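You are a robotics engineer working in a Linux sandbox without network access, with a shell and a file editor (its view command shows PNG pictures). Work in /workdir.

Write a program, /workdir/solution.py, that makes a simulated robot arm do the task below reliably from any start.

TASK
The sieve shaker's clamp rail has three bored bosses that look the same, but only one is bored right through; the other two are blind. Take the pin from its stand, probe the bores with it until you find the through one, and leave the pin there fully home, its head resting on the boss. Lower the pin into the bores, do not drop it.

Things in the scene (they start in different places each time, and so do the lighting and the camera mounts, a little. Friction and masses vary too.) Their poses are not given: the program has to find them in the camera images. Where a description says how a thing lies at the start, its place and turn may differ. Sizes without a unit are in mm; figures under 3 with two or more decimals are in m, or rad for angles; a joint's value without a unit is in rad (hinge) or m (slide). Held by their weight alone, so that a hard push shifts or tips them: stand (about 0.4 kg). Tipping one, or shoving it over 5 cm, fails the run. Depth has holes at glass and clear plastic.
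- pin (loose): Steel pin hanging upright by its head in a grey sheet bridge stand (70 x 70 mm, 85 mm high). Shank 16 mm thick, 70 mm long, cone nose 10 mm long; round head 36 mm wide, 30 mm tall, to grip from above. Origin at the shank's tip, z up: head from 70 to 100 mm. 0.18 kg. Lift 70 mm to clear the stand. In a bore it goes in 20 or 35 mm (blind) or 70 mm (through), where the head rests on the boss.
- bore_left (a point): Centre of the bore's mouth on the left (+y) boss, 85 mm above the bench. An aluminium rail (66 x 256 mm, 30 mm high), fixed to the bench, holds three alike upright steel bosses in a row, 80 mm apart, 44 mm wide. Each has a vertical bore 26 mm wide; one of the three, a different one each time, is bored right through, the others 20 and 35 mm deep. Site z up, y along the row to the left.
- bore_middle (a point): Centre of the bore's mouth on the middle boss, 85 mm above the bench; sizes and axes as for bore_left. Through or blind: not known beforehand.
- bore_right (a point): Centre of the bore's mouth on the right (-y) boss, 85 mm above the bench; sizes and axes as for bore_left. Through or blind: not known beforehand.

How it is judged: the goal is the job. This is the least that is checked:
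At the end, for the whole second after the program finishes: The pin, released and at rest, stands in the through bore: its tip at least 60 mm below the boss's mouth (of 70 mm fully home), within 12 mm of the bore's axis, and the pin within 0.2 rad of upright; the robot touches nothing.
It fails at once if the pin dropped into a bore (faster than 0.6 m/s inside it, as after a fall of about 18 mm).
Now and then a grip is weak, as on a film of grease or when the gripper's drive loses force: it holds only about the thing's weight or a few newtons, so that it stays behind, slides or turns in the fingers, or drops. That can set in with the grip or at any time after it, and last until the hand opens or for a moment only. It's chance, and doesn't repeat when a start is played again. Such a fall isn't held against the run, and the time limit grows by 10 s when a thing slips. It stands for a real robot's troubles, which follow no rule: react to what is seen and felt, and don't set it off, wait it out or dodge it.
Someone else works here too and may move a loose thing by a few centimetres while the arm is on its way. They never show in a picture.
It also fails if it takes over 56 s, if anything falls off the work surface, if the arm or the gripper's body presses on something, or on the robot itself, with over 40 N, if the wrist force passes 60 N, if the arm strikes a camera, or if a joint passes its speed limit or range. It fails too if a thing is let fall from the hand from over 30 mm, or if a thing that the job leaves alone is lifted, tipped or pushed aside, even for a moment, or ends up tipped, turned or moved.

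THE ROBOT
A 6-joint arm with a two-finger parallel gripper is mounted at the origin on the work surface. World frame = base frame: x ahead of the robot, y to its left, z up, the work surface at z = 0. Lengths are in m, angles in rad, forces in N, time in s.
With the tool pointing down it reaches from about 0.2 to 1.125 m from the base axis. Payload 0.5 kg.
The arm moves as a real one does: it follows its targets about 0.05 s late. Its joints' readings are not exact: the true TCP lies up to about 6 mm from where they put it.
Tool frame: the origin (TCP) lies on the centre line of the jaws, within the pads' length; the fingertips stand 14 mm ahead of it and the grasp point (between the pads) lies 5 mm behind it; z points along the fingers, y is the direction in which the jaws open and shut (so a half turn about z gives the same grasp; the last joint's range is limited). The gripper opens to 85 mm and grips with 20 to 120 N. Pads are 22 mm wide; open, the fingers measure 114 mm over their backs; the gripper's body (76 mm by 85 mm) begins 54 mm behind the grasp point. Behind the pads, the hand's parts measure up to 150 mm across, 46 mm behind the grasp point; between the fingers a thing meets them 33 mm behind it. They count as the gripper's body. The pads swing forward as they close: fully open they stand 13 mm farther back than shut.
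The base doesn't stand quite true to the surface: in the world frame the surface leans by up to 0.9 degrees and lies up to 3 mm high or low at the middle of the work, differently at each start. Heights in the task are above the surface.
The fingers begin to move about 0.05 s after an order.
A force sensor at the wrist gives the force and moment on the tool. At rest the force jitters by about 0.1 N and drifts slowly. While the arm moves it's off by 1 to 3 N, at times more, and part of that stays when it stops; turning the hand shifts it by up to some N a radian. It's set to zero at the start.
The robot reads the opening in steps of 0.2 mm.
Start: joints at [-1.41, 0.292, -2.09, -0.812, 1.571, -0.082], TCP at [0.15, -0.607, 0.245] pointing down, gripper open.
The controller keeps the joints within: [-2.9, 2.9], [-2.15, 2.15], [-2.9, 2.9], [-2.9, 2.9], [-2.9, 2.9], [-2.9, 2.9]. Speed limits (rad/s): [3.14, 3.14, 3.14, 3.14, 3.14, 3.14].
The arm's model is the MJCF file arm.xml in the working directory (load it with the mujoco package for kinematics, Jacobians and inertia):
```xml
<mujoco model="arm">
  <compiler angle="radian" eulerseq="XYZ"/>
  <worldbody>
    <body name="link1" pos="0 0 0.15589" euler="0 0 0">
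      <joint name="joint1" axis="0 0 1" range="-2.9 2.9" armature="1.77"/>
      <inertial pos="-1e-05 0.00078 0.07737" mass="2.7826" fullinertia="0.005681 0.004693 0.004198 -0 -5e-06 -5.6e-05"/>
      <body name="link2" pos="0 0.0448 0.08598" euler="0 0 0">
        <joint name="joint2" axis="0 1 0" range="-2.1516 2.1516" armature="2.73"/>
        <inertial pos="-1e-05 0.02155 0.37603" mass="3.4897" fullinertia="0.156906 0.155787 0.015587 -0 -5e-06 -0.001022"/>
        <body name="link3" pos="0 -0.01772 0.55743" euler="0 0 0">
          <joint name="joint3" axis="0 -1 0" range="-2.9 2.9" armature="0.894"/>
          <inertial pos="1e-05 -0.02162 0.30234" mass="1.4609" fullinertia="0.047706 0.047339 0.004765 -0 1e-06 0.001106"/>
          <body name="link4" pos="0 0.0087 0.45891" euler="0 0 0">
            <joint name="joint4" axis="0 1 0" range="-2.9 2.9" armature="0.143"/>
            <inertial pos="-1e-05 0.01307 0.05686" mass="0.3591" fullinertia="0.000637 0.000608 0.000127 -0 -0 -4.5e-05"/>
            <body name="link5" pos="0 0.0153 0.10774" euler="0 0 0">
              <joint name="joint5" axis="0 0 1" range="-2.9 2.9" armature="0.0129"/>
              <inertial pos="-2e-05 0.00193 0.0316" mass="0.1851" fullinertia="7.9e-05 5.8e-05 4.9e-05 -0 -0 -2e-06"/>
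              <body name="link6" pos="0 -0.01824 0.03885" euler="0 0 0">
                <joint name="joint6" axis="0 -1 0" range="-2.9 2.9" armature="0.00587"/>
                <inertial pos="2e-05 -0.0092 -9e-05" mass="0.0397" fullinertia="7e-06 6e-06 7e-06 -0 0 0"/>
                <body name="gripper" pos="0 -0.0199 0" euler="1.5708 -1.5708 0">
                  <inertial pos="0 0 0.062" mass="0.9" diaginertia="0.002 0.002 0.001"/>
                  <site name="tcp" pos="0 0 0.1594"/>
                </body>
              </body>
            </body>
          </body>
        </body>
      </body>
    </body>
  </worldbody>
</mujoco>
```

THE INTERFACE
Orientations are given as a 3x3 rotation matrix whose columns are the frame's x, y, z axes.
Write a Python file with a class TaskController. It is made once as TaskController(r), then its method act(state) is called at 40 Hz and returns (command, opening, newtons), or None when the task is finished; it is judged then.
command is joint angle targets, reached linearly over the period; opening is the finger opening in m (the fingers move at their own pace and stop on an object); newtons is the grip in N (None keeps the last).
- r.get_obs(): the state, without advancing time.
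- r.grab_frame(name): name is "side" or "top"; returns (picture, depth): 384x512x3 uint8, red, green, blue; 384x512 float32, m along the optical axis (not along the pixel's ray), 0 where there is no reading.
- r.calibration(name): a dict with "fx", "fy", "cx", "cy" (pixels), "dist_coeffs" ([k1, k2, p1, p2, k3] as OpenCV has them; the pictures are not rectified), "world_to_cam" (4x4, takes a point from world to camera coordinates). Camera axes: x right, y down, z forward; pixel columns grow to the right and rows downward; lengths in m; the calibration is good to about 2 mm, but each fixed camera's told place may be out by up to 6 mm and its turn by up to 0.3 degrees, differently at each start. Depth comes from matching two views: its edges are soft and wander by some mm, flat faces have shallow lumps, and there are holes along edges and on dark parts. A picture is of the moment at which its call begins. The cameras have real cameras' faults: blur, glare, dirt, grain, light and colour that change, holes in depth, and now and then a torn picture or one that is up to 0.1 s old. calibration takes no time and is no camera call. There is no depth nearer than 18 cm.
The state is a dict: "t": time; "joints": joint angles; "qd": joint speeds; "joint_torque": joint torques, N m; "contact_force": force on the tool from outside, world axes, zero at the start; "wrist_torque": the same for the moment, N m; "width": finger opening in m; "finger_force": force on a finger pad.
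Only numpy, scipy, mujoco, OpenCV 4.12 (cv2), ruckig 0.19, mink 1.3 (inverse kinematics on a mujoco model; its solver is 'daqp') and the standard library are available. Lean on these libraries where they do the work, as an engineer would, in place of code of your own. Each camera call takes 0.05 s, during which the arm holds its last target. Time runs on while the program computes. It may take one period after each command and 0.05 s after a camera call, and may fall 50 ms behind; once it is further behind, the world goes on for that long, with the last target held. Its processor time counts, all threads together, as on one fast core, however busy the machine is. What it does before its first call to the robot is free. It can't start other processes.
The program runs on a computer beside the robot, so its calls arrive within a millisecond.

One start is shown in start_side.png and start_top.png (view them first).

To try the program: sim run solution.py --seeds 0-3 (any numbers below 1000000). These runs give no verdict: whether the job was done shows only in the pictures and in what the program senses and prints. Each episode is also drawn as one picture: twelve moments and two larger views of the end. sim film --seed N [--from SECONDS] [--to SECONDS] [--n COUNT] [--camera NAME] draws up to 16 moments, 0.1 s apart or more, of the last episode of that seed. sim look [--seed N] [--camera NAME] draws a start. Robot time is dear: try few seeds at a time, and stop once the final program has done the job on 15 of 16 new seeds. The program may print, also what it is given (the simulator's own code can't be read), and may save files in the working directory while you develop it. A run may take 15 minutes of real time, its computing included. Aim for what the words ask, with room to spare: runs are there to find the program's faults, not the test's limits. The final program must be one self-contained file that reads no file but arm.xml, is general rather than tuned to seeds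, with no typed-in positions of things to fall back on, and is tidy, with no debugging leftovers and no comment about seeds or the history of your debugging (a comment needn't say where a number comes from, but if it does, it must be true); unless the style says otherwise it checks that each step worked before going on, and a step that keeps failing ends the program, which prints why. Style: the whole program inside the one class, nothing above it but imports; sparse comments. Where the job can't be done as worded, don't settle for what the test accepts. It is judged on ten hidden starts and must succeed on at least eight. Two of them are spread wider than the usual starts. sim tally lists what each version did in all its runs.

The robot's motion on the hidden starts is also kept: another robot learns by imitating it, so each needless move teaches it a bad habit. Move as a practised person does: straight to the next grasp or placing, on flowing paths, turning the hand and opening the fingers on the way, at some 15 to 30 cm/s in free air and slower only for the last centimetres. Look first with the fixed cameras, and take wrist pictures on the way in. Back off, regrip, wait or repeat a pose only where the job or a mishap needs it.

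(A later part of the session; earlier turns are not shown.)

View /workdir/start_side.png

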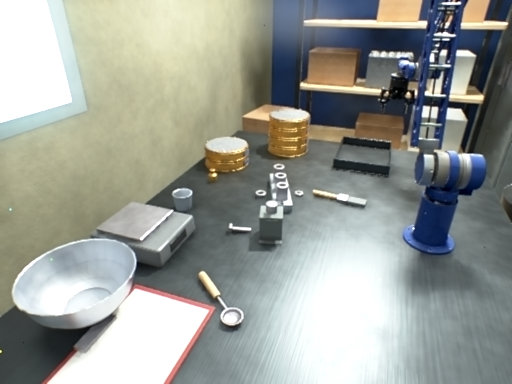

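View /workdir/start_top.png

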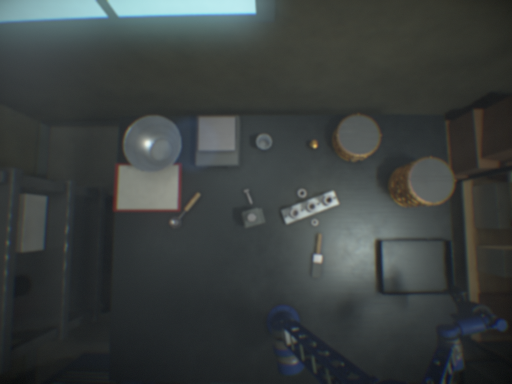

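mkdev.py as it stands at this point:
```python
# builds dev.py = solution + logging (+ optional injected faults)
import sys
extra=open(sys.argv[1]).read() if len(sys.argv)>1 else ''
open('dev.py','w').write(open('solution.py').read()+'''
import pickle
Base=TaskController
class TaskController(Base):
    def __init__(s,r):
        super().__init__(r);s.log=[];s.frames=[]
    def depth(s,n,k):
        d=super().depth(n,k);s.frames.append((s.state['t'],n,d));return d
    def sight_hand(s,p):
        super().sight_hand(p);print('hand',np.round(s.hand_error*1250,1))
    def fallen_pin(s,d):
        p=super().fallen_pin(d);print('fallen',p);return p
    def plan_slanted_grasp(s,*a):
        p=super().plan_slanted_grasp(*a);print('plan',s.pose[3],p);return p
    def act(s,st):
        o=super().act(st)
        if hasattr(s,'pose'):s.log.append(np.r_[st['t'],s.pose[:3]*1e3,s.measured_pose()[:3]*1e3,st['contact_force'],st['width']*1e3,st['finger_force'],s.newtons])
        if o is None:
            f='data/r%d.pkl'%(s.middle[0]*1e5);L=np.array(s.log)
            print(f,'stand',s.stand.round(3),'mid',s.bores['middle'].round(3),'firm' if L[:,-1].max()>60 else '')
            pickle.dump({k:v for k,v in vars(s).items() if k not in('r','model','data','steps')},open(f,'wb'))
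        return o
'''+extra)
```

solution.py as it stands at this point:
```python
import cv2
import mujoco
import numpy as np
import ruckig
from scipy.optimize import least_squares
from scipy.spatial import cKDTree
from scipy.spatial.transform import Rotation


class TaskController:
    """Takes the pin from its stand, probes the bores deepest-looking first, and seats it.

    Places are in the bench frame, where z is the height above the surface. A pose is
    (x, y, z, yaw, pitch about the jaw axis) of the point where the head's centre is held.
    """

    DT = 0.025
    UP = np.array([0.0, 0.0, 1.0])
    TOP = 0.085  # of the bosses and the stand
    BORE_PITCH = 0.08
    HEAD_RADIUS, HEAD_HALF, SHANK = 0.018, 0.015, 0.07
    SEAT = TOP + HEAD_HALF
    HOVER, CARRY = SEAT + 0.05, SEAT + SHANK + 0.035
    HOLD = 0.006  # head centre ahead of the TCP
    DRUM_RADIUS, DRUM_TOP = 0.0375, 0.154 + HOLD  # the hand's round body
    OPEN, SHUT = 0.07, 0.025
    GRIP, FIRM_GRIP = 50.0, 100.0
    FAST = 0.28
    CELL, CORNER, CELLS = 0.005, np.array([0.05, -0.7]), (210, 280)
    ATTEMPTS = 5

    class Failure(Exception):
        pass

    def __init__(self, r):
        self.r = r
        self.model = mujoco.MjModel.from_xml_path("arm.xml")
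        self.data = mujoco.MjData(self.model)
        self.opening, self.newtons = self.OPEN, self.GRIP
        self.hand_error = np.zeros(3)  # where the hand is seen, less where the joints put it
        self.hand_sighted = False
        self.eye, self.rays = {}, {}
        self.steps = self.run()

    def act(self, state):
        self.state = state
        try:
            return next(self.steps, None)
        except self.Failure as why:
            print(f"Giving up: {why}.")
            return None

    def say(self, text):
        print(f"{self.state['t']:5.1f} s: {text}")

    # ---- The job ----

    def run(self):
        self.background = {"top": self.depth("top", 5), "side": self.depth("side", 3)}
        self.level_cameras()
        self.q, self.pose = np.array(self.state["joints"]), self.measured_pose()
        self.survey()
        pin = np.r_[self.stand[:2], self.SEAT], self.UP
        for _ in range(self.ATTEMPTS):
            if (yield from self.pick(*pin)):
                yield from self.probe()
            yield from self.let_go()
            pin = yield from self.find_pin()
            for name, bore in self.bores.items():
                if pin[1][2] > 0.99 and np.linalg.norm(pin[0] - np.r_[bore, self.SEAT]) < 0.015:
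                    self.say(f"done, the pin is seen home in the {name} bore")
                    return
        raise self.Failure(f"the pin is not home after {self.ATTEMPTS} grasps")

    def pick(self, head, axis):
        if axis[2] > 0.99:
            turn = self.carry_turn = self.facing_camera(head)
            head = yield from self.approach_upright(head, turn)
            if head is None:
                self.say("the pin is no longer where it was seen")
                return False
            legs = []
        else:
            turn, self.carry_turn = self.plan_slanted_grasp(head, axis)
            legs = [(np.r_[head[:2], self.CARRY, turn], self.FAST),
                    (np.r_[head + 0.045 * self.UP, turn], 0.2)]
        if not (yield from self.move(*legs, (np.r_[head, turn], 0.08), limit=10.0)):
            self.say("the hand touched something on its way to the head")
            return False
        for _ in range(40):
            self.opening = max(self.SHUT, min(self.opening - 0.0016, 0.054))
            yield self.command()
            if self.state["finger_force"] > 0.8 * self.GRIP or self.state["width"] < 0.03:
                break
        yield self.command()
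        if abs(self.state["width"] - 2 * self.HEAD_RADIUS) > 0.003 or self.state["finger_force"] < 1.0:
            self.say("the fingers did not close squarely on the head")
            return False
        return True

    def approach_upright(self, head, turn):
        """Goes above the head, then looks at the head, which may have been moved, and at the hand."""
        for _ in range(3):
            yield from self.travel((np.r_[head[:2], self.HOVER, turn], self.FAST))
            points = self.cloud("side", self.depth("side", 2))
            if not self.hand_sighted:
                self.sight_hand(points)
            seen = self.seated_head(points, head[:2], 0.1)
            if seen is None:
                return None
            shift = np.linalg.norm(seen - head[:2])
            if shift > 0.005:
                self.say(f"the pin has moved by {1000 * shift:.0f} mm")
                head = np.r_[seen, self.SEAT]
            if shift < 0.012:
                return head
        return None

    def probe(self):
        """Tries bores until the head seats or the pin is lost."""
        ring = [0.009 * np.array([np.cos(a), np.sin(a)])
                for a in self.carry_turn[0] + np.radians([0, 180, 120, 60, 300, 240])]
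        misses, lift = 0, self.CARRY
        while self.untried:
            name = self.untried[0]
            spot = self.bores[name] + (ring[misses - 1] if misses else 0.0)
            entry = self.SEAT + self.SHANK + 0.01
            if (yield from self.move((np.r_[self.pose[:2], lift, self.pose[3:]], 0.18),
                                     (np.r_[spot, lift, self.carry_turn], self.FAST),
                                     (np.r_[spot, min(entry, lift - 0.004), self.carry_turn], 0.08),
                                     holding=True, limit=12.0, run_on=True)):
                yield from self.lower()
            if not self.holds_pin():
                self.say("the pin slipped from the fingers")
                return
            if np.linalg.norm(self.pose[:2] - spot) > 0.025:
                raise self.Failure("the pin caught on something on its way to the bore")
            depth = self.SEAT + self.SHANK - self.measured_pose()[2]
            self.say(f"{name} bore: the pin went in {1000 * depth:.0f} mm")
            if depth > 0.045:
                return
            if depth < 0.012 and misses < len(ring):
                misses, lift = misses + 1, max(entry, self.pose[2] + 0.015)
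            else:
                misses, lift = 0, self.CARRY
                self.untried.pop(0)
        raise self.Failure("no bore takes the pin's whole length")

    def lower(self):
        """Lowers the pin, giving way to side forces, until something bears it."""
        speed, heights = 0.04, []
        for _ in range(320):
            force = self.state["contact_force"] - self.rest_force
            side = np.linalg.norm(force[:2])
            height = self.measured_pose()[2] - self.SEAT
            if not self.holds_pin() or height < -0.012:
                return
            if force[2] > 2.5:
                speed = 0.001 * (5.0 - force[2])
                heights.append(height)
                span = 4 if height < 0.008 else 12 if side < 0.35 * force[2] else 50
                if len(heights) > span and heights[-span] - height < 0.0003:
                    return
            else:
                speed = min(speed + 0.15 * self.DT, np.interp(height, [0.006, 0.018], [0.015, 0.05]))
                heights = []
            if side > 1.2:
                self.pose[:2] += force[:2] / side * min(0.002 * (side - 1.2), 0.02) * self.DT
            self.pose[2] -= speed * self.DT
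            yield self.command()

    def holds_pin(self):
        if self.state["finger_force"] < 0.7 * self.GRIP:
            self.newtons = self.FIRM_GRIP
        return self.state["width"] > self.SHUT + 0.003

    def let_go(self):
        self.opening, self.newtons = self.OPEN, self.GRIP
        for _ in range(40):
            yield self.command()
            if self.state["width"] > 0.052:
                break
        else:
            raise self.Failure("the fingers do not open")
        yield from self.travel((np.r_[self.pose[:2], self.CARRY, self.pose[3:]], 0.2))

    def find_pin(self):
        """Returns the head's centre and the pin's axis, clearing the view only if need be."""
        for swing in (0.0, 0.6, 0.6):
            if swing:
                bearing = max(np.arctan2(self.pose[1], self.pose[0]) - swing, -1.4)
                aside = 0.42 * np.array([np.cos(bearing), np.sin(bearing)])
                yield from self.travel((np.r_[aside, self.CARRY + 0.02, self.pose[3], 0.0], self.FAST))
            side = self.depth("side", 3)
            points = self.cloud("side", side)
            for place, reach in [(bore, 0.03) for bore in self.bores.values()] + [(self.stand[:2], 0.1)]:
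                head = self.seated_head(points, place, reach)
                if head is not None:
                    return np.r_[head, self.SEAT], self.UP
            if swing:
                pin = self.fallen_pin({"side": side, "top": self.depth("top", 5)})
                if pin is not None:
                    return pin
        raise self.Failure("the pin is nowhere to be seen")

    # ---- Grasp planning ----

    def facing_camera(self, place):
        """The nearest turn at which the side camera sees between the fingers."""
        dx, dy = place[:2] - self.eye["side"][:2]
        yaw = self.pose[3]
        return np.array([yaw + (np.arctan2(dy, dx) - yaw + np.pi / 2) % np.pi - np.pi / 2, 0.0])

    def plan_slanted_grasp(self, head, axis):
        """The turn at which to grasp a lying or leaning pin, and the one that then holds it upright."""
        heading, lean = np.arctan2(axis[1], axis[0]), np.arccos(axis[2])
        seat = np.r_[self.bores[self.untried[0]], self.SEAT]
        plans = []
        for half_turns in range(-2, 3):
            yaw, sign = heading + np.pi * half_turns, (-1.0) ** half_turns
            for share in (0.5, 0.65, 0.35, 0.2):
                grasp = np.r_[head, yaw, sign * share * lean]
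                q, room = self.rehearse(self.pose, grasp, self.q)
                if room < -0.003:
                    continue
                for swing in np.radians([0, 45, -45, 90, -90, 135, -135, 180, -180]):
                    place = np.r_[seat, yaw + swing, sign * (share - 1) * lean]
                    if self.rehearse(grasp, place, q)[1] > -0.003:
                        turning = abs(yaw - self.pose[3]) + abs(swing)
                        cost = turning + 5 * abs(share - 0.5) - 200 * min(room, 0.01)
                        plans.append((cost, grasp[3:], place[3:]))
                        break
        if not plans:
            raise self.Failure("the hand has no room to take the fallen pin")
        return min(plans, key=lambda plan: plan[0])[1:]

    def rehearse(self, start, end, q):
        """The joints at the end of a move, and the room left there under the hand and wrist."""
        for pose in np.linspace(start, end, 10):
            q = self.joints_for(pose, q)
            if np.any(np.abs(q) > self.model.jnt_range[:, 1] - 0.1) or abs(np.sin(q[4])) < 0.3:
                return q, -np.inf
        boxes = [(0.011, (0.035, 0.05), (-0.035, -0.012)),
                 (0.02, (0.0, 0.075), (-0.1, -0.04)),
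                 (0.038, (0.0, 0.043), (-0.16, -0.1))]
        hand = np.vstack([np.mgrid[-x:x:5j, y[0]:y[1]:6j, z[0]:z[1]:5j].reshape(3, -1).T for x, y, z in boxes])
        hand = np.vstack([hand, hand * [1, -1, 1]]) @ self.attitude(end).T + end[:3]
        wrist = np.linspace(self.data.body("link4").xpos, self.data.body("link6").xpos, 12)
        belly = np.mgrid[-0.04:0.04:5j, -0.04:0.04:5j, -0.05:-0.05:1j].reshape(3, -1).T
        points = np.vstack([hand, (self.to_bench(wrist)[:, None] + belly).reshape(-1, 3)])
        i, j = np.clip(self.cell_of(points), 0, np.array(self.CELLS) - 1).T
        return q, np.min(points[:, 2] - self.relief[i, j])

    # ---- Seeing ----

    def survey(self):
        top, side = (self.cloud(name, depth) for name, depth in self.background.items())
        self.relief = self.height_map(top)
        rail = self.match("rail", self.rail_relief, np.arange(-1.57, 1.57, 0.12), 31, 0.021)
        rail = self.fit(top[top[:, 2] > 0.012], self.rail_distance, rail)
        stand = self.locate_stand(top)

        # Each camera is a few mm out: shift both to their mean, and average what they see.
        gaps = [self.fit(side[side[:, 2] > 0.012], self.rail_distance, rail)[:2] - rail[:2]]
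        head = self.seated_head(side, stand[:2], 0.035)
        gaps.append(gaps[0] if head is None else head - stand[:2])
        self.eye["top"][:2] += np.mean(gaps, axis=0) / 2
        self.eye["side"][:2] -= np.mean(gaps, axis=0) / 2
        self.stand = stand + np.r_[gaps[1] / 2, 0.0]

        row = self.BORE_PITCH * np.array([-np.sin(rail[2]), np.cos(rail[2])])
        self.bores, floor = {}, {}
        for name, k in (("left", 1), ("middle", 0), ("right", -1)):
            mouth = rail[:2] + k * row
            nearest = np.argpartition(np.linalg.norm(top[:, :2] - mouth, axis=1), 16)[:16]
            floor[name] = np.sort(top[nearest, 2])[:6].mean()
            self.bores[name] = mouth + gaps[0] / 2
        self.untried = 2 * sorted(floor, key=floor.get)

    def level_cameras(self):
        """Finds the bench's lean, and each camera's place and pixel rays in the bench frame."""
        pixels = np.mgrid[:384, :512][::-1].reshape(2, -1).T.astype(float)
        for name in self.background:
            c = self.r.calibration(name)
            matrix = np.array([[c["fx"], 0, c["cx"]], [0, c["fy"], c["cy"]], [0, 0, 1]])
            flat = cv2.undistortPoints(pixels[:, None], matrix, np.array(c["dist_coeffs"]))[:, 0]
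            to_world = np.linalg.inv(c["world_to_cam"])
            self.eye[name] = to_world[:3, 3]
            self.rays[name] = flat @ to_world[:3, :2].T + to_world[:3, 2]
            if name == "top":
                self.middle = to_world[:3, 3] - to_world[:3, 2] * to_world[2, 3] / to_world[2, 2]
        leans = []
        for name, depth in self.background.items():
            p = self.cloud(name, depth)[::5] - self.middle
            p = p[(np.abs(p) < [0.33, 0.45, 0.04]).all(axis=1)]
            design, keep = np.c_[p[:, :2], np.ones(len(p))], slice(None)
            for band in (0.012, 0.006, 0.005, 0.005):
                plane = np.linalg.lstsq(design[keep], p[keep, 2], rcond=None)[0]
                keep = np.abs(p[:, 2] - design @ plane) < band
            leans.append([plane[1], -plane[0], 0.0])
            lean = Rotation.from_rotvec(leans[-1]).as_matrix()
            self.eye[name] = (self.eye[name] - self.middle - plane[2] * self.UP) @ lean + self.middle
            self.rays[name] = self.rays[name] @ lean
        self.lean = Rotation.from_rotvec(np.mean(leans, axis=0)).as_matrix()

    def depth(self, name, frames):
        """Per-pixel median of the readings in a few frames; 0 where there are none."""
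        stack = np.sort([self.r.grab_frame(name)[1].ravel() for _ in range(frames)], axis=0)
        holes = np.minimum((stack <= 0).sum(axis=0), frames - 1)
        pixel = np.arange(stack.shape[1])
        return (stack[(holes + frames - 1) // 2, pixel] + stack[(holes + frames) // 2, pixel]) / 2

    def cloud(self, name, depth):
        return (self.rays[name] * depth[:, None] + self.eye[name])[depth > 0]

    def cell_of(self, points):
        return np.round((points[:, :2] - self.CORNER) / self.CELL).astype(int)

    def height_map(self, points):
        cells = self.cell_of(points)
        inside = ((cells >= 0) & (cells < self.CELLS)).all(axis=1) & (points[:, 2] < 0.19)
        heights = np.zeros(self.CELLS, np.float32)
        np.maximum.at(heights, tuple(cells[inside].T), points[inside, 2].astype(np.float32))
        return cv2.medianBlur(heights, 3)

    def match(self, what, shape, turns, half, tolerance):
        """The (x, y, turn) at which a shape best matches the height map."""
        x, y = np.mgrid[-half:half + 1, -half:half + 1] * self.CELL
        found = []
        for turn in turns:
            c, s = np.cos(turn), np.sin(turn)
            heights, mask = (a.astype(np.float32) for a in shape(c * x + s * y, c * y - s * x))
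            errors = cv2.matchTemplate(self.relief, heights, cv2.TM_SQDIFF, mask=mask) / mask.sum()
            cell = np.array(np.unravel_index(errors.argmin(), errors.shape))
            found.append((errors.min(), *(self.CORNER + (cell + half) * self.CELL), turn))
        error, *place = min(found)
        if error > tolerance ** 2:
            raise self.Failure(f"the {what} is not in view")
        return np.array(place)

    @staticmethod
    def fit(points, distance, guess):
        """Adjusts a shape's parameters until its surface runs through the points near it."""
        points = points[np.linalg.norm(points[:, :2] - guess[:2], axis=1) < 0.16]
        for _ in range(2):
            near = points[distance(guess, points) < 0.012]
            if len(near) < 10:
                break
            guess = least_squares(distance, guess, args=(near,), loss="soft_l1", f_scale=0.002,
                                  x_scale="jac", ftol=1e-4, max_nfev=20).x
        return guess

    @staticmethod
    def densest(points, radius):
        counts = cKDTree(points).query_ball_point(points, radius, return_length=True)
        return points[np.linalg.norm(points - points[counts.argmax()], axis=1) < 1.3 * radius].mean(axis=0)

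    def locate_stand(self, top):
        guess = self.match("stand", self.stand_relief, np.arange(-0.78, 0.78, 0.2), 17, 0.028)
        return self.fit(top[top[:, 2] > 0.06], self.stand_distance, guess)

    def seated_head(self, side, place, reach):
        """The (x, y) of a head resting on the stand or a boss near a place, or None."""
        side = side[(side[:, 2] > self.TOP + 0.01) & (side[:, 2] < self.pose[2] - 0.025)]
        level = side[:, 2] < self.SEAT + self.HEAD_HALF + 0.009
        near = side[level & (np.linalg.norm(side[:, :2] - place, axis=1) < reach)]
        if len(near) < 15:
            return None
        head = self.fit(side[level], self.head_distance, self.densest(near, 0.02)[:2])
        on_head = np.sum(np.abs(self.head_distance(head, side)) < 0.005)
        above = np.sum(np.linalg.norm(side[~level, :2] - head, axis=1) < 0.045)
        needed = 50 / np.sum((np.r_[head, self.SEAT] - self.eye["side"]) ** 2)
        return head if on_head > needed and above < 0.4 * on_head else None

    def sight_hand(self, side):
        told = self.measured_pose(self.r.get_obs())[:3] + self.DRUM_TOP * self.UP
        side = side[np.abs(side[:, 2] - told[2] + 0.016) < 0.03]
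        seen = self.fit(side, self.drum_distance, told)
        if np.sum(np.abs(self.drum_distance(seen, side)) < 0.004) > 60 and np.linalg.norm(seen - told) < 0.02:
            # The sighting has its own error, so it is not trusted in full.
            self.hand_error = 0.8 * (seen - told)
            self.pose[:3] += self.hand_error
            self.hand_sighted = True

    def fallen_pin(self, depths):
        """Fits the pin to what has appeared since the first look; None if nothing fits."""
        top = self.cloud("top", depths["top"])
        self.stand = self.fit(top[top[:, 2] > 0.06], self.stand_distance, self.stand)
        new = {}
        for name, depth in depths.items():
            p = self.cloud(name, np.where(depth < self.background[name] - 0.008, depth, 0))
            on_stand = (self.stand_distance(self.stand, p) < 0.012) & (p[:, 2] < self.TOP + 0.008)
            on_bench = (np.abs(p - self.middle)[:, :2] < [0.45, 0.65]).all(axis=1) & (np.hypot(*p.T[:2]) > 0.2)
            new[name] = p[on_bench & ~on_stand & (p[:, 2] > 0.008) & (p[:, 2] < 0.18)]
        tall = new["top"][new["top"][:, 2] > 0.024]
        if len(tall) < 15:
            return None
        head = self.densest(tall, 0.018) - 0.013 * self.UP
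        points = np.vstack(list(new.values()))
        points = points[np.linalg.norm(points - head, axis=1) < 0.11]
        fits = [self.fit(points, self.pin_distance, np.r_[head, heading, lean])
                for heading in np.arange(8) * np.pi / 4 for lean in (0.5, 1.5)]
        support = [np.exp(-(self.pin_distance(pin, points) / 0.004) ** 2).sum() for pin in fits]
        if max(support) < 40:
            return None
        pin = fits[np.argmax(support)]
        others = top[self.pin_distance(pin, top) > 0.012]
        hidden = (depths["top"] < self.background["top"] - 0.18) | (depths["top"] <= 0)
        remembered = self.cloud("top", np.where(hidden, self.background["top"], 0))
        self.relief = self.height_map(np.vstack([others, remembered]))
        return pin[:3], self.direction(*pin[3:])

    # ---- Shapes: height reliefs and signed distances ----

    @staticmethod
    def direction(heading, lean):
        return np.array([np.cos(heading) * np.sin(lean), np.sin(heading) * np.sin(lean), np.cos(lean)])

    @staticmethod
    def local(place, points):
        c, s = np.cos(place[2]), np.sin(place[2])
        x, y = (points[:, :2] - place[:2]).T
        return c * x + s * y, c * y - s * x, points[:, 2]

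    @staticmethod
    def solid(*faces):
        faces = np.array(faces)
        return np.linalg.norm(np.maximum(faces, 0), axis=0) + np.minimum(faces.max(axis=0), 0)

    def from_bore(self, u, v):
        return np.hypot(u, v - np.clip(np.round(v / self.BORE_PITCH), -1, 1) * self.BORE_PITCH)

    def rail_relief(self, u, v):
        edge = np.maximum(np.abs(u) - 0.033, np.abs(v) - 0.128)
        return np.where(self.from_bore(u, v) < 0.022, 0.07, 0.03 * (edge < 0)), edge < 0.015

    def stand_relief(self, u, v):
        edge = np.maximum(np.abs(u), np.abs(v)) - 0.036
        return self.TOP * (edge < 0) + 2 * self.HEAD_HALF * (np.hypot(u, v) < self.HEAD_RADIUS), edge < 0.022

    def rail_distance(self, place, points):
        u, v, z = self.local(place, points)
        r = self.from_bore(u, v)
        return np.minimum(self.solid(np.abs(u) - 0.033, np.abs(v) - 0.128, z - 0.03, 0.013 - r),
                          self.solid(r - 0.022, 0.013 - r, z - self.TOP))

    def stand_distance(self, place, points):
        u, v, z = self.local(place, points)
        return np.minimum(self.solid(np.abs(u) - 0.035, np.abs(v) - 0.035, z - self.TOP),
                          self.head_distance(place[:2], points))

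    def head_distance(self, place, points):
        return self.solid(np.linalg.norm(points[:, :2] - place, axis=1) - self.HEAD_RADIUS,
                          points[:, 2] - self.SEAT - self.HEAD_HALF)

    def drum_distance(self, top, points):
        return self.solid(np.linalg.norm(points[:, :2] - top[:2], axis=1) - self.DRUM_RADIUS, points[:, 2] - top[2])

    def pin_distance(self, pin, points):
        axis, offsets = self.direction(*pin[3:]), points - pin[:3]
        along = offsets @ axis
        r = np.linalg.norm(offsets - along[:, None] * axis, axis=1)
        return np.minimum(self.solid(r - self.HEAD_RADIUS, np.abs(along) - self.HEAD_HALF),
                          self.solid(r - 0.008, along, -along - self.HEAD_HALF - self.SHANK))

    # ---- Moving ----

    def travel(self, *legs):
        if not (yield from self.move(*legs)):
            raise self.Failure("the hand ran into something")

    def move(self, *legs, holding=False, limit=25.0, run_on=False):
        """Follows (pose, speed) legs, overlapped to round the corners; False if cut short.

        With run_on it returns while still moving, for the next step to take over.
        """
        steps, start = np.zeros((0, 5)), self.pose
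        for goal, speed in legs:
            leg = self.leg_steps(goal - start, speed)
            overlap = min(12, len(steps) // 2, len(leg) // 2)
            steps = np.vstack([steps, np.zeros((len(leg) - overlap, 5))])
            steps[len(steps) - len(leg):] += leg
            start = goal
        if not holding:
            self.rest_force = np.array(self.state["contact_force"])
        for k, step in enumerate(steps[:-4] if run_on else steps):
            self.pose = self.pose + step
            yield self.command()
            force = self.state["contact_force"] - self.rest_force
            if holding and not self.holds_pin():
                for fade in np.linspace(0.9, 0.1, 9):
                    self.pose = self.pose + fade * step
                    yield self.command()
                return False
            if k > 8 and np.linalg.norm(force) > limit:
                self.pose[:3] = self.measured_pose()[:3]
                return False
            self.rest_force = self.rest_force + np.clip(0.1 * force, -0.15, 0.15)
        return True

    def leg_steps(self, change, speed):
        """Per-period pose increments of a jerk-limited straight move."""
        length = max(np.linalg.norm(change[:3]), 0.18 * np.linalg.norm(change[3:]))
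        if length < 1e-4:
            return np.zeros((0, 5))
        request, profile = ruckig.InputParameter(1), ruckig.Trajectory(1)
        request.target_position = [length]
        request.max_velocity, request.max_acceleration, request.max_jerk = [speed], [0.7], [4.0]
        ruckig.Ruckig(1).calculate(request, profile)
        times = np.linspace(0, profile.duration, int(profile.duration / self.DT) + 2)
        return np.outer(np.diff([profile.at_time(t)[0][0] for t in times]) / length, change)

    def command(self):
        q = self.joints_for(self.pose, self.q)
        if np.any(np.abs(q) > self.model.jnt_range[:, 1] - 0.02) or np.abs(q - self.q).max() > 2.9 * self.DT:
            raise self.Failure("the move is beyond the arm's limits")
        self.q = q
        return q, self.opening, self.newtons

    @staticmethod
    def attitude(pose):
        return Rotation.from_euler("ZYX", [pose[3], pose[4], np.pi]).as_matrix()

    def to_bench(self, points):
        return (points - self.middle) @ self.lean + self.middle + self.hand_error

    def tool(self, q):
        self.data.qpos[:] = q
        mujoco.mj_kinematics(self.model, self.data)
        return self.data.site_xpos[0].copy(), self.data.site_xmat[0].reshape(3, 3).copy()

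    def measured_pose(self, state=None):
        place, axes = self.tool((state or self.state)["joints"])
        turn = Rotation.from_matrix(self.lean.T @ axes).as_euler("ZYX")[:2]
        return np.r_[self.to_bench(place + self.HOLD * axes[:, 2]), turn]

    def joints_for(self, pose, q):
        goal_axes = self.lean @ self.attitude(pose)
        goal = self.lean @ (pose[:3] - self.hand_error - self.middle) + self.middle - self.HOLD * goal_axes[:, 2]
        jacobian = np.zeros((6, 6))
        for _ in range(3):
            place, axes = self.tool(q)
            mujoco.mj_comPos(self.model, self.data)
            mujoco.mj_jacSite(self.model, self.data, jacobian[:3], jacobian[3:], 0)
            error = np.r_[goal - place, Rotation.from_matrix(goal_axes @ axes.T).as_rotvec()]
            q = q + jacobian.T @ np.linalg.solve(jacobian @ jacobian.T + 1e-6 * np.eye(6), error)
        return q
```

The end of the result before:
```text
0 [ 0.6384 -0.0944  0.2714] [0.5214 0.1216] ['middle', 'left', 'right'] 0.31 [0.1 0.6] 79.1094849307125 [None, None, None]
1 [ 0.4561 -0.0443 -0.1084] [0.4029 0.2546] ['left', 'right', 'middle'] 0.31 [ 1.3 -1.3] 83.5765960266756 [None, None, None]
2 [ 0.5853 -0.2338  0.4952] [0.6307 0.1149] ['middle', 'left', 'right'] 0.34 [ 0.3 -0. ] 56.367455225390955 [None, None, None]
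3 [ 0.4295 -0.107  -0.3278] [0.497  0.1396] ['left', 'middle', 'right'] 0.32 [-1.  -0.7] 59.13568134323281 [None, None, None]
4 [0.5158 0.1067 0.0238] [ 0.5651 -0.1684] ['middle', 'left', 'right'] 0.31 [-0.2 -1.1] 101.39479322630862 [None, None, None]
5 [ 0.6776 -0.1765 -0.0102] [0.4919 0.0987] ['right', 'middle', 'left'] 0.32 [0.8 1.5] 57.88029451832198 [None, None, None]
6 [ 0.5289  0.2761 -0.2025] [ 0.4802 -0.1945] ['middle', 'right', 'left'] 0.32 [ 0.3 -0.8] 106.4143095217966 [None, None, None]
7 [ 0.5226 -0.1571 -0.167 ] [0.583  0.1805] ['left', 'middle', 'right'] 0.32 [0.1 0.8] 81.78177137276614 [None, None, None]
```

```bash
cd /workdir; python3 - <<'E'
s=open('/workdir/solution.py').read()
s=s.replace("needed = 50 /","needed = 30 /")
s=s.replace('''            if head is None:
                self.say("the pin is no longer where it was seen")
                return False
''','')
s=s.replace('''            if seen is None:
                return None
            shift''','''            if seen is None:
                self.say("the head does not show; feeling for it where it was last seen")
                break
            shift''').replace('''                return head
        return None
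''','''                break
        return head
''')
s=s.replace('''            side = self.depth("side", 3)
            points = self.cloud("side", side)
''','''            depths = {name: self.depth(name, 3) for name in (("side", "top") if swing else ("side",))}
            points = np.vstack([self.cloud(name, depth) for name, depth in depths.items()])
''').replace('self.fallen_pin({"side": side, "top": self.depth("top", 5)})','self.fallen_pin(depths)')
a=s.index('    def seated_head');b=s.index('    def sight_hand')
s=s[:a]+s[a:b].replace('side','points').replace('"points"','"side"')+s[b:]
open('/workdir/solution.py','w').write(s)
E
python3 mkdev.py; sim run dev.py --seeds 3-8
```

```text
seed 3: ran (12.26 s, 0.28 s of it while the program computed)
  peaks (forces smoothed over 0.04 s; joint_speed as a share of its limit): {'wrist_N': 6.15, 'joint_speed': 0.22}
  printed:
    hand [2.4 4.5 5.8]
      3.3 s: the pin has moved by 5 mm
      9.6 s: left bore: the pin went in 69 mm
     10.8 s: done, the pin is seen home in the left bore
    data/r52470.pkl stand [ 0.429 -0.107 -0.332] mid [0.497 0.14 ] 
seed 4: ran (12.83 s, 0.26 s of it while the program computed)
  peaks (forces smoothed over 0.04 s; joint_speed as a share of its limit): {'wrist_N': 5.04, 'joint_speed': 0.21}
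  printed:
    hand [-1.3  1.1 -1.4]
     10.2 s: middle bore: the pin went in 69 mm
     11.4 s: done, the pin is seen home in the middle bore
    data/r56321.pkl stand [0.516 0.106 0.023] mid [ 0.565 -0.169] 
seed 5: ran (12.67 s, 0.28 s of it while the program computed)
  peaks (forces smoothed over 0.04 s; joint_speed as a share of its limit): {'wrist_N': 7.71, 'joint_speed': 0.21}
  printed:
    hand [ 1.  -1.3 -1.1]
     10.0 s: right bore: the pin went in 73 mm
     11.2 s: done, the pin is seen home in the right bore
    data/r53991.pkl stand [ 0.678 -0.177 -0.01 ] mid [0.492 0.099] 
seed 6: ran (14.23 s, 0.28 s of it while the program computed)
  peaks (forces smoothed over 0.04 s; joint_speed as a share of its limit): {'wrist_N': 4.81, 'joint_speed': 0.23}
  printed:
    hand [-1.6  2.5 -1.9]
     11.6 s: middle bore: the pin went in 71 mm
     12.8 s: done, the pin is seen home in the middle bore
    data/r56339.pkl stand [ 0.529  0.276 -0.214] mid [ 0.48  -0.195] 
seed 7: ran (12.65 s, 0.28 s of it while the program computed)
  peaks (forces smoothed over 0.04 s; joint_speed as a share of its limit): {'wrist_N': 7.43, 'joint_speed': 0.17}
  printed:
    hand [-5.2  2.9 -1.8]
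     10.0 s: left bore: the pin went in 70 mm
     11.2 s: done, the pin is seen home in the left bore
    data/r55123.pkl stand [ 0.524 -0.157 -0.17 ] mid [0.583 0.181] 
seed 8: ran (13.42 s, 0.25 s of it while the program computed)
  peaks (forces smoothed over 0.04 s; joint_speed as a share of its limit): {'wrist_N': 5.12, 'joint_speed': 0.19}
  printed:
    hand [-2.7 -3.7  1.2]
     10.8 s: right bore: the pin went in 72 mm
     12.0 s: done, the pin is seen home in the right bore
    data/r54682.pkl stand [ 0.624  0.092 -0.191] mid [ 0.475 -0.15 ] 
seed 3 drawn, picture: /workdir/pics/film_17_3.png
seed 4 drawn, picture: /workdir/pics/film_17_4.png
seed 5 drawn, picture: /workdir/pics/film_17_5.png
seed 6 drawn, picture: /workdir/pics/film_17_6.png
seed 7 drawn, picture: /workdir/pics/film_17_7.png
seed 8 drawn, picture: /workdir/pics/film_17_8.png
6 run
```

```bash
cd /workdir; cat > lg.py <<'E'
import pickle,numpy as np,sys
np.set_printoptions(precision=1,suppress=True,linewidth=200,threshold=100000)
L=np.array(pickle.load(open(f'data/{sys.argv[1]}.pkl','rb'))['log'])
a,b,n=map(float,sys.argv[2:5]);v=np.r_[0,np.linalg.norm(np.diff(L[:,4:7],axis=0),axis=1)/np.diff(L[:,0])];L=np.c_[L,v];print(L[(L[:,0]>a)&(L[:,0]<b)][::int(n)])
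E
python3 lg.py r52470 2.6 12 3
```

View /workdir/pics/film_17_3.png

```text
[[   2.6  374.4 -206.2  168.7  365.7 -224.6  176.4    0.1   -0.1   -1.    70.1    0.    50.   279.1]
 [   2.7  384.4 -188.1  165.3  375.7 -206.6  173.     0.1   -0.3   -1.2   70.1    0.    50.   279.1]
 [   2.8  394.3 -170.1  161.9  385.8 -188.5  169.7    0.2   -0.1    0.1   70.1    0.    50.   279.1]
 [   2.8  403.9 -152.6  158.6  395.7 -170.4  166.3    0.4   -0.1    0.3   70.1    0.    50.   278.2]
 [   2.9  412.5 -137.2  155.7  404.3 -152.4  162.4   -0.2    0.    -1.5   70.1    0.    50.   264.6]
 [   3.   419.3 -124.9  153.3  410.9 -136.   158.4    0.3    0.2   -0.8   70.1    0.    50.   227.6]
 [   3.1  424.2 -115.9  151.6  416.4 -123.2  155.4   -0.4    0.1   -0.8   70.1    0.    50.   172.5]
 [   3.1  427.3 -110.3  150.6  421.3 -114.3  153.6   -0.2    0.2   -0.5   70.1    0.    50.   118.8]
 [   3.2  428.7 -107.8  150.1  424.9 -109.1  152.5    0.2    0.    -0.4   70.1    0.    50.    69.7]
 [   3.3  429.  -107.3  150.   427.1 -107.1  151.7    0.2    0.    -0.6   70.1    0.    50.    28.9]
 [   3.5  430.9 -103.6  154.5  430.2 -103.5  155.2   -0.5   -0.4   -0.6   70.1    0.    50.     7.5]
 [   3.5  431.  -103.7  153.3  430.5 -103.6  154.9   -0.3   -0.4   -0.3   70.1    0.    50.     7.3]
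 [   3.6  431.2 -103.9  149.7  431.1 -103.9  153.8   -0.6   -0.1   -0.2   70.1    0.    50.    25.2]
 [   3.7  431.5 -104.3  144.1  432.8 -104.6  150.8   -0.3   -0.3   -0.    70.1    0.    50.    57.6]
 [   3.8  431.9 -104.7  138.2  434.8 -105.4  145.7    0.2    0.1   -0.1   70.1    0.    50.    79.2]
 [   3.8  432.3 -105.   132.2  435.5 -105.7  139.3    0.2    0.2   -0.4   70.1    0.    50.    89.8]
 [   3.9  432.6 -105.4  126.3  434.9 -105.5  132.5    0.1    0.4   -0.3   70.1    0.    50.    90.4]
 [   4.   433.  -105.8  120.4  434.4 -105.4  126.    -0.    -0.4   -0.3   70.1    0.    50.    85.5]
 [   4.1  433.4 -106.1  114.4  434.2 -105.3  119.8   -0.1   -0.7    0.1   70.1    0.    50.    81.8]
 [   4.1  433.7 -106.5  108.5  434.2 -105.4  113.8    0.1   -0.4   -0.6   70.1    0.    50.    80.1]
 [   4.2  434.1 -106.8  103.4  434.4 -105.5  107.8    0.5    0.1   -0.3   70.1    0.    50.    78. ]
 [   4.3  434.2 -107.   100.6  434.4 -105.6  102.6    0.    -0.2   -0.7   70.1    0.    50.    63.4]
 [   4.4  434.3 -107.   100.   434.3 -105.5   99.5   -0.3   -0.7   -0.8   70.1    0.    50.    28.4]
 [   4.4  434.3 -107.   100.   434.3 -105.7   99.    -0.6   -0.4   -0.2   70.1    0.    50.     5.5]
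 [   4.5  434.3 -107.   100.   434.3 -106.    99.1   -0.6   -0.3   -0.2   64.1    0.    50.     4.4]
 [   4.6  434.3 -107.   100.   434.2 -106.3   99.1   -0.6   -0.4   -0.1   53.2    0.    50.     4.3]
 [   4.7  434.3 -107.   100.   434.2 -106.6   99.1   -0.5   -0.2   -0.2   43.5    0.    50.     2.8]
 [   4.7  434.3 -107.   100.   434.1 -106.7   99.1   -0.6   -0.2   -0.2   38.4    0.    50.     2.1]
 [   4.8  434.3 -107.   100.   434.5 -107.    99.4   -1.9    0.7    6.2   34.6   49.1   50.    11.7]
 [   4.9  434.3 -107.   100.3  434.5 -107.    99.4   -0.8    0.9    5.3   34.6   49.3   50.     0.4]
 [   5.   434.3 -107.   102.2  434.5 -107.    99.4   -0.6    0.9    5.    34.6   49.3   50.     0.3]
 [   5.   434.3 -107.   107.3  433.2 -106.6   99.7    0.1    0.    -3.8   34.6   49.9   50.    33.7]
 [   5.1  434.3 -107.   116.2  431.4 -105.9  103.5    1.2   -1.    -3.6   34.6   50.    50.    79.3]
 [   5.2  434.3 -107.   128.1  429.3 -105.   111.6    0.    -0.5   -3.8   34.6   50.    50.   127.6]
 [   5.3  434.3 -107.   141.4  428.8 -104.8  123.3    0.9   -0.9   -3.2   34.6   50.    50.   168.5]
 [   5.3  434.3 -107.   154.7  428.9 -104.9  136.8    0.2   -0.1   -2.7   34.6   50.    50.   181.5]
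 [   5.4  434.3 -107.   168.1  429.  -105.1  150.4    0.1   -0.4   -2.3   34.6   50.    50.   181.2]
 [   5.5  434.3 -107.   181.1  429.  -105.1  163.7   -0.2   -0.2   -2.5   34.6   50.    50.   177.5]
 [   5.6  434.3 -107.   192.1  429.2 -105.2  176.7    0.6   -0.3   -2.5   34.6   50.    50.   168.5]
 [   5.6  434.4 -106.4  199.8  429.6 -105.3  188.     0.1   -0.3   -2.    34.6   50.    50.   139.4]
 [   5.7  434.9 -103.6  203.7  429.9 -105.4  196.     0.     0.3   -1.1   34.6   50.    50.    90.1]
 [   5.8  436.   -97.3  204.9  430.6 -104.1  200.4   -0.1   -1.4   -2.2   34.6   50.    50.    59.7]
 [   5.9  437.8  -87.2  205.   432.7  -98.5  202.2   -0.4   -1.4   -2.6   34.6   50.    50.   101.7]
 [   5.9  440.3  -73.2  205.   435.2  -88.3  202.7   -0.1   -0.5   -2.2   34.6   50.    50.   158.3]
 [   6.   443.4  -55.7  205.   438.   -74.3  202.6   -0.8   -0.9   -3.    34.6   50.    50.   207.8]
 [   6.1  446.9  -36.   205.   440.9  -56.6  202.7   -0.2   -0.8   -3.6   34.6   50.    50.   251.4]
 [   6.2  450.5  -15.5  205.   444.6  -36.8  203.5   -0.2   -1.2   -2.5   34.6   50.    50.   274.9]
 [   6.2  454.2    5.   205.   448.4  -16.3  204.9   -1.    -0.3   -2.3   34.6   50.    50.   280.3]
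 [   6.3  457.8   25.5  205.   452.4    4.3  206.5   -0.8    0.6   -2.6   34.6   50.    50.   279.1]
 [   6.4  461.5   46.   205.   456.2   24.7  207.2    0.3    0.2   -2.8   34.6   50.    50.   277.6]
 [   6.5  465.1   66.5  205.   459.9   45.2  207.5    0.4   -0.5   -2.4   34.6   50.    50.   277.1]
 [   6.5  468.7   87.   205.   463.6   65.6  207.6   -0.8    0.    -2.4   34.6   50.    50.   276.8]
 [   6.6  472.4  107.5  205.   467.3   86.   207.6    0.5    0.1   -1.8   34.6   50.    50.   276.6]
 [   6.7  476.   128.   205.   471.   106.4  207.7   -0.5    0.4   -2.7   34.6   50.    50.   276.4]
 [   6.8  479.7  148.4  205.   474.7  126.8  207.8    0.7    0.4   -2.5   34.6   50.    50.   276.4]
 [   6.8  483.2  168.2  205.   478.5  147.2  207.8   -0.6    0.1   -3.1   34.6   50.    50.   275.3]
 [   6.9  486.3  185.7  205.   482.1  166.9  207.9    0.4    0.1   -2.7   34.6   50.    50.   260.6]
 [   7.   488.8  199.6  205.   485.3  184.4  208.     0.6    0.7   -2.7   34.6   50.    50.   223.5]
 [   7.1  490.6  209.8  204.9  487.9  198.4  208.     0.4    0.4   -2.4   34.6   50.    50.   171.6]
 [   7.1  491.7  216.1  203.7  489.9  208.7  207.7    0.6    0.6   -3.5   34.6   50.    50.   124.4]
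 [   7.2  492.2  218.8  200.   491.3  215.2  205.9    0.7    1.    -1.8   34.6   50.    50.    78.8]
 [   7.3  492.3  219.5  194.5  491.6  218.2  201.4   -0.8   -0.4   -3.    34.6   50.    50.    72.3]
 [   7.4  492.3  219.5  188.6  494.1  219.6  196.6   -0.3   -0.3   -2.8   34.6   50.    50.    76. ]
 [   7.4  492.3  219.5  183.4  495.4  220.1  190.8    0.4   -0.1   -2.8   34.6   50.    50.    84.9]
 [   7.5  492.3  219.5  180.7  494.5  219.8  184.5    0.5   -0.2   -3.5   34.6   50.    50.    81.6]
 [   7.6  492.3  219.5  177.1  493.4  219.5  180.3   -0.    -0.6   -2.8   34.6   50.    50.    45.8]
 [   7.7  492.3  219.5  173.4  493.4  219.5  177.1   -0.    -0.3   -2.4   34.6   50.    50.    44.6]
 [   7.7  492.3  219.5  169.6  493.1  219.4  173.4    0.1   -0.5   -2.4   34.6   50.    50.    51.5]
 [   7.8  492.3  219.5  165.9  492.8  219.3  169.5   -0.2   -0.8   -2.6   34.6   50.    50.    52.1]
 [   7.9  492.3  219.5  162.1  492.7  219.3  165.6    0.    -0.4   -2.4   34.6   50.    50.    51. ]
 [   8.   492.3  219.5  158.4  492.6  219.3  161.8   -0.1   -0.2   -2.4   34.6   50.    50.    50.5]
 [   8.   492.3  219.5  154.6  492.5  219.3  158.    -0.1   -0.4   -2.3   34.6   50.    50.    50.5]
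 [   8.1  492.3  219.5  150.9  492.5  219.3  154.3   -0.1   -0.5   -2.2   34.6   50.    50.    50.2]
 [   8.2  492.3  219.5  147.1  492.5  219.3  150.5   -0.1   -0.7   -2.9   34.6   50.    50.    50. ]
 [   8.3  492.3  219.5  143.4  492.4  219.3  146.7   -0.5    0.    -2.6   34.6   50.    50.    49.8]
 [   8.3  492.3  219.5  139.6  492.4  219.3  143.     0.1   -0.5   -2.6   34.6   50.    50.    50. ]
 [   8.4  492.3  219.5  135.9  492.4  219.3  139.2    0.    -0.8   -2.6   34.6   50.    50.    50.1]
 [   8.5  492.3  219.5  132.1  492.3  219.5  135.5   -0.1   -0.2   -2.7   34.6   50.    50.    50.1]
 [   8.6  492.3  219.5  128.4  492.2  219.7  131.7    0.3   -0.1   -3.    34.6   50.    50.    50.2]
 [   8.6  492.3  219.5  124.6  492.2  219.7  128.    -0.1    0.1   -2.8   34.6   50.    50.    49.7]
 [   8.7  492.3  219.5  120.9  492.2  219.8  124.2   -0.     0.    -2.7   34.6   50.    50.    50.1]
 [   8.8  492.3  219.5  117.1  492.2  219.8  120.5   -0.4   -0.    -2.7   34.6   50.    50.    50. ]
 [   8.9  492.3  219.5  113.5  492.2  219.8  116.7   -0.1   -0.2   -2.9   34.6   50.    50.    50.1]
 [   8.9  492.3  219.5  110.5  492.1  219.8  113.1    0.1   -0.2   -2.8   34.6   50.    50.    47.5]
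 [   9.   492.3  219.5  108.3  492.   219.8  110.     0.4   -0.3   -2.9   34.6   50.    50.    36.9]
 [   9.1  492.3  219.5  106.7  492.   219.8  107.8    0.     0.3   -2.9   34.6   50.    50.    25.9]
 [   9.2  492.3  219.5  105.4  492.1  219.8  106.3   -0.1   -0.2   -2.7   34.6   50.    50.    18.6]
 [   9.2  492.3  219.5  104.2  492.1  219.8  105.1   -0.3   -0.2   -2.6   34.6   50.    50.    14.1]
 [   9.3  492.3  219.5  103.1  492.2  219.8  104.1   -0.4   -0.3   -2.4   34.6   50.    50.    12.8]
 [   9.4  492.3  219.5  102.   492.2  219.8  103.1   -0.5   -0.2   -2.8   34.6   50.    50.    14.3]
 [   9.5  492.3  219.5  100.9  492.2  219.9  102.    -0.4   -0.3   -2.6   34.6   50.    50.    14.8]
 [   9.5  492.2  219.5  100.6  492.7  220.1  101.4   -1.2   -0.     4.8   34.6   50.7   50.    16.6]
 [   9.6  492.2  219.5  100.7  492.9  220.1  101.4   -1.2   -0.4    3.8   34.6   50.7   50.     0.5]
 [   9.7  492.2  219.5  100.7  492.7  220.   101.2   -0.5   -0.3   -1.2   37.1    0.    50.    12.2]
 [   9.8  492.2  219.5  100.7  492.6  220.   101.2   -0.6   -0.2   -0.2   47.9    0.    50.     2.3]
 [   9.8  492.2  219.5  100.8  492.7  220.   101.2   -0.2   -0.3   -0.4   58.9    0.    50.     1.5]
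 [   9.9  492.2  219.5  101.9  492.7  220.   101.3   -0.1   -0.2   -0.    69.2    0.    50.     2.2]
 [  10.   492.2  219.5  105.8  491.9  219.7  100.6   -0.    -0.4   -0.4   70.1    0.    50.    22.9]
 [  10.1  492.2  219.5  113.3  490.   219.1  101.1    0.1    0.3   -1.7   70.1    0.    50.    39. ]
 [  10.1  492.2  219.5  124.5  488.1  218.5  107.2   -0.2   -0.1   -0.9   70.1    0.    50.   107.5]
 [  10.2  492.2  219.5  138.2  486.4  217.8  117.5   -0.4   -0.4   -1.2   70.1    0.    50.   156.8]
 [  10.3  492.2  219.5  152.9  486.4  217.8  131.3   -0.1   -1.1   -0.4   70.1    0.    50.   193.4]
 [  10.4  492.2  219.5  167.5  486.8  217.9  146.4   -0.5   -0.6   -0.8   70.1    0.    50.   202.8]
 [  10.4  492.2  219.5  181.3  487.2  217.9  161.4   -1.2   -0.4   -0.7   70.1    0.    50.   197.5]
 [  10.5  492.2  219.5  192.4  487.6  218.   175.3   -0.6    0.2    0.3   70.1    0.    50.   179. ]
 [  10.6  492.2  219.5  200.   488.   218.1  186.9    0.1    0.1   -0.2   70.1    0.    50.   139.5]
 [  10.7  492.2  219.5  203.8  488.4  218.2  194.8   -0.2   -0.2   -0.5   70.1    0.    50.    89.7]
 [  10.7  492.2  219.5  204.9  489.2  218.4  199.6    0.4   -0.3   -0.5   70.1    0.    50.    52.7]
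 [  10.8  492.2  219.5  205.   490.1  218.7  201.7   -0.1   -0.2   -0.3   70.1    0.    50.    21.4]]
```

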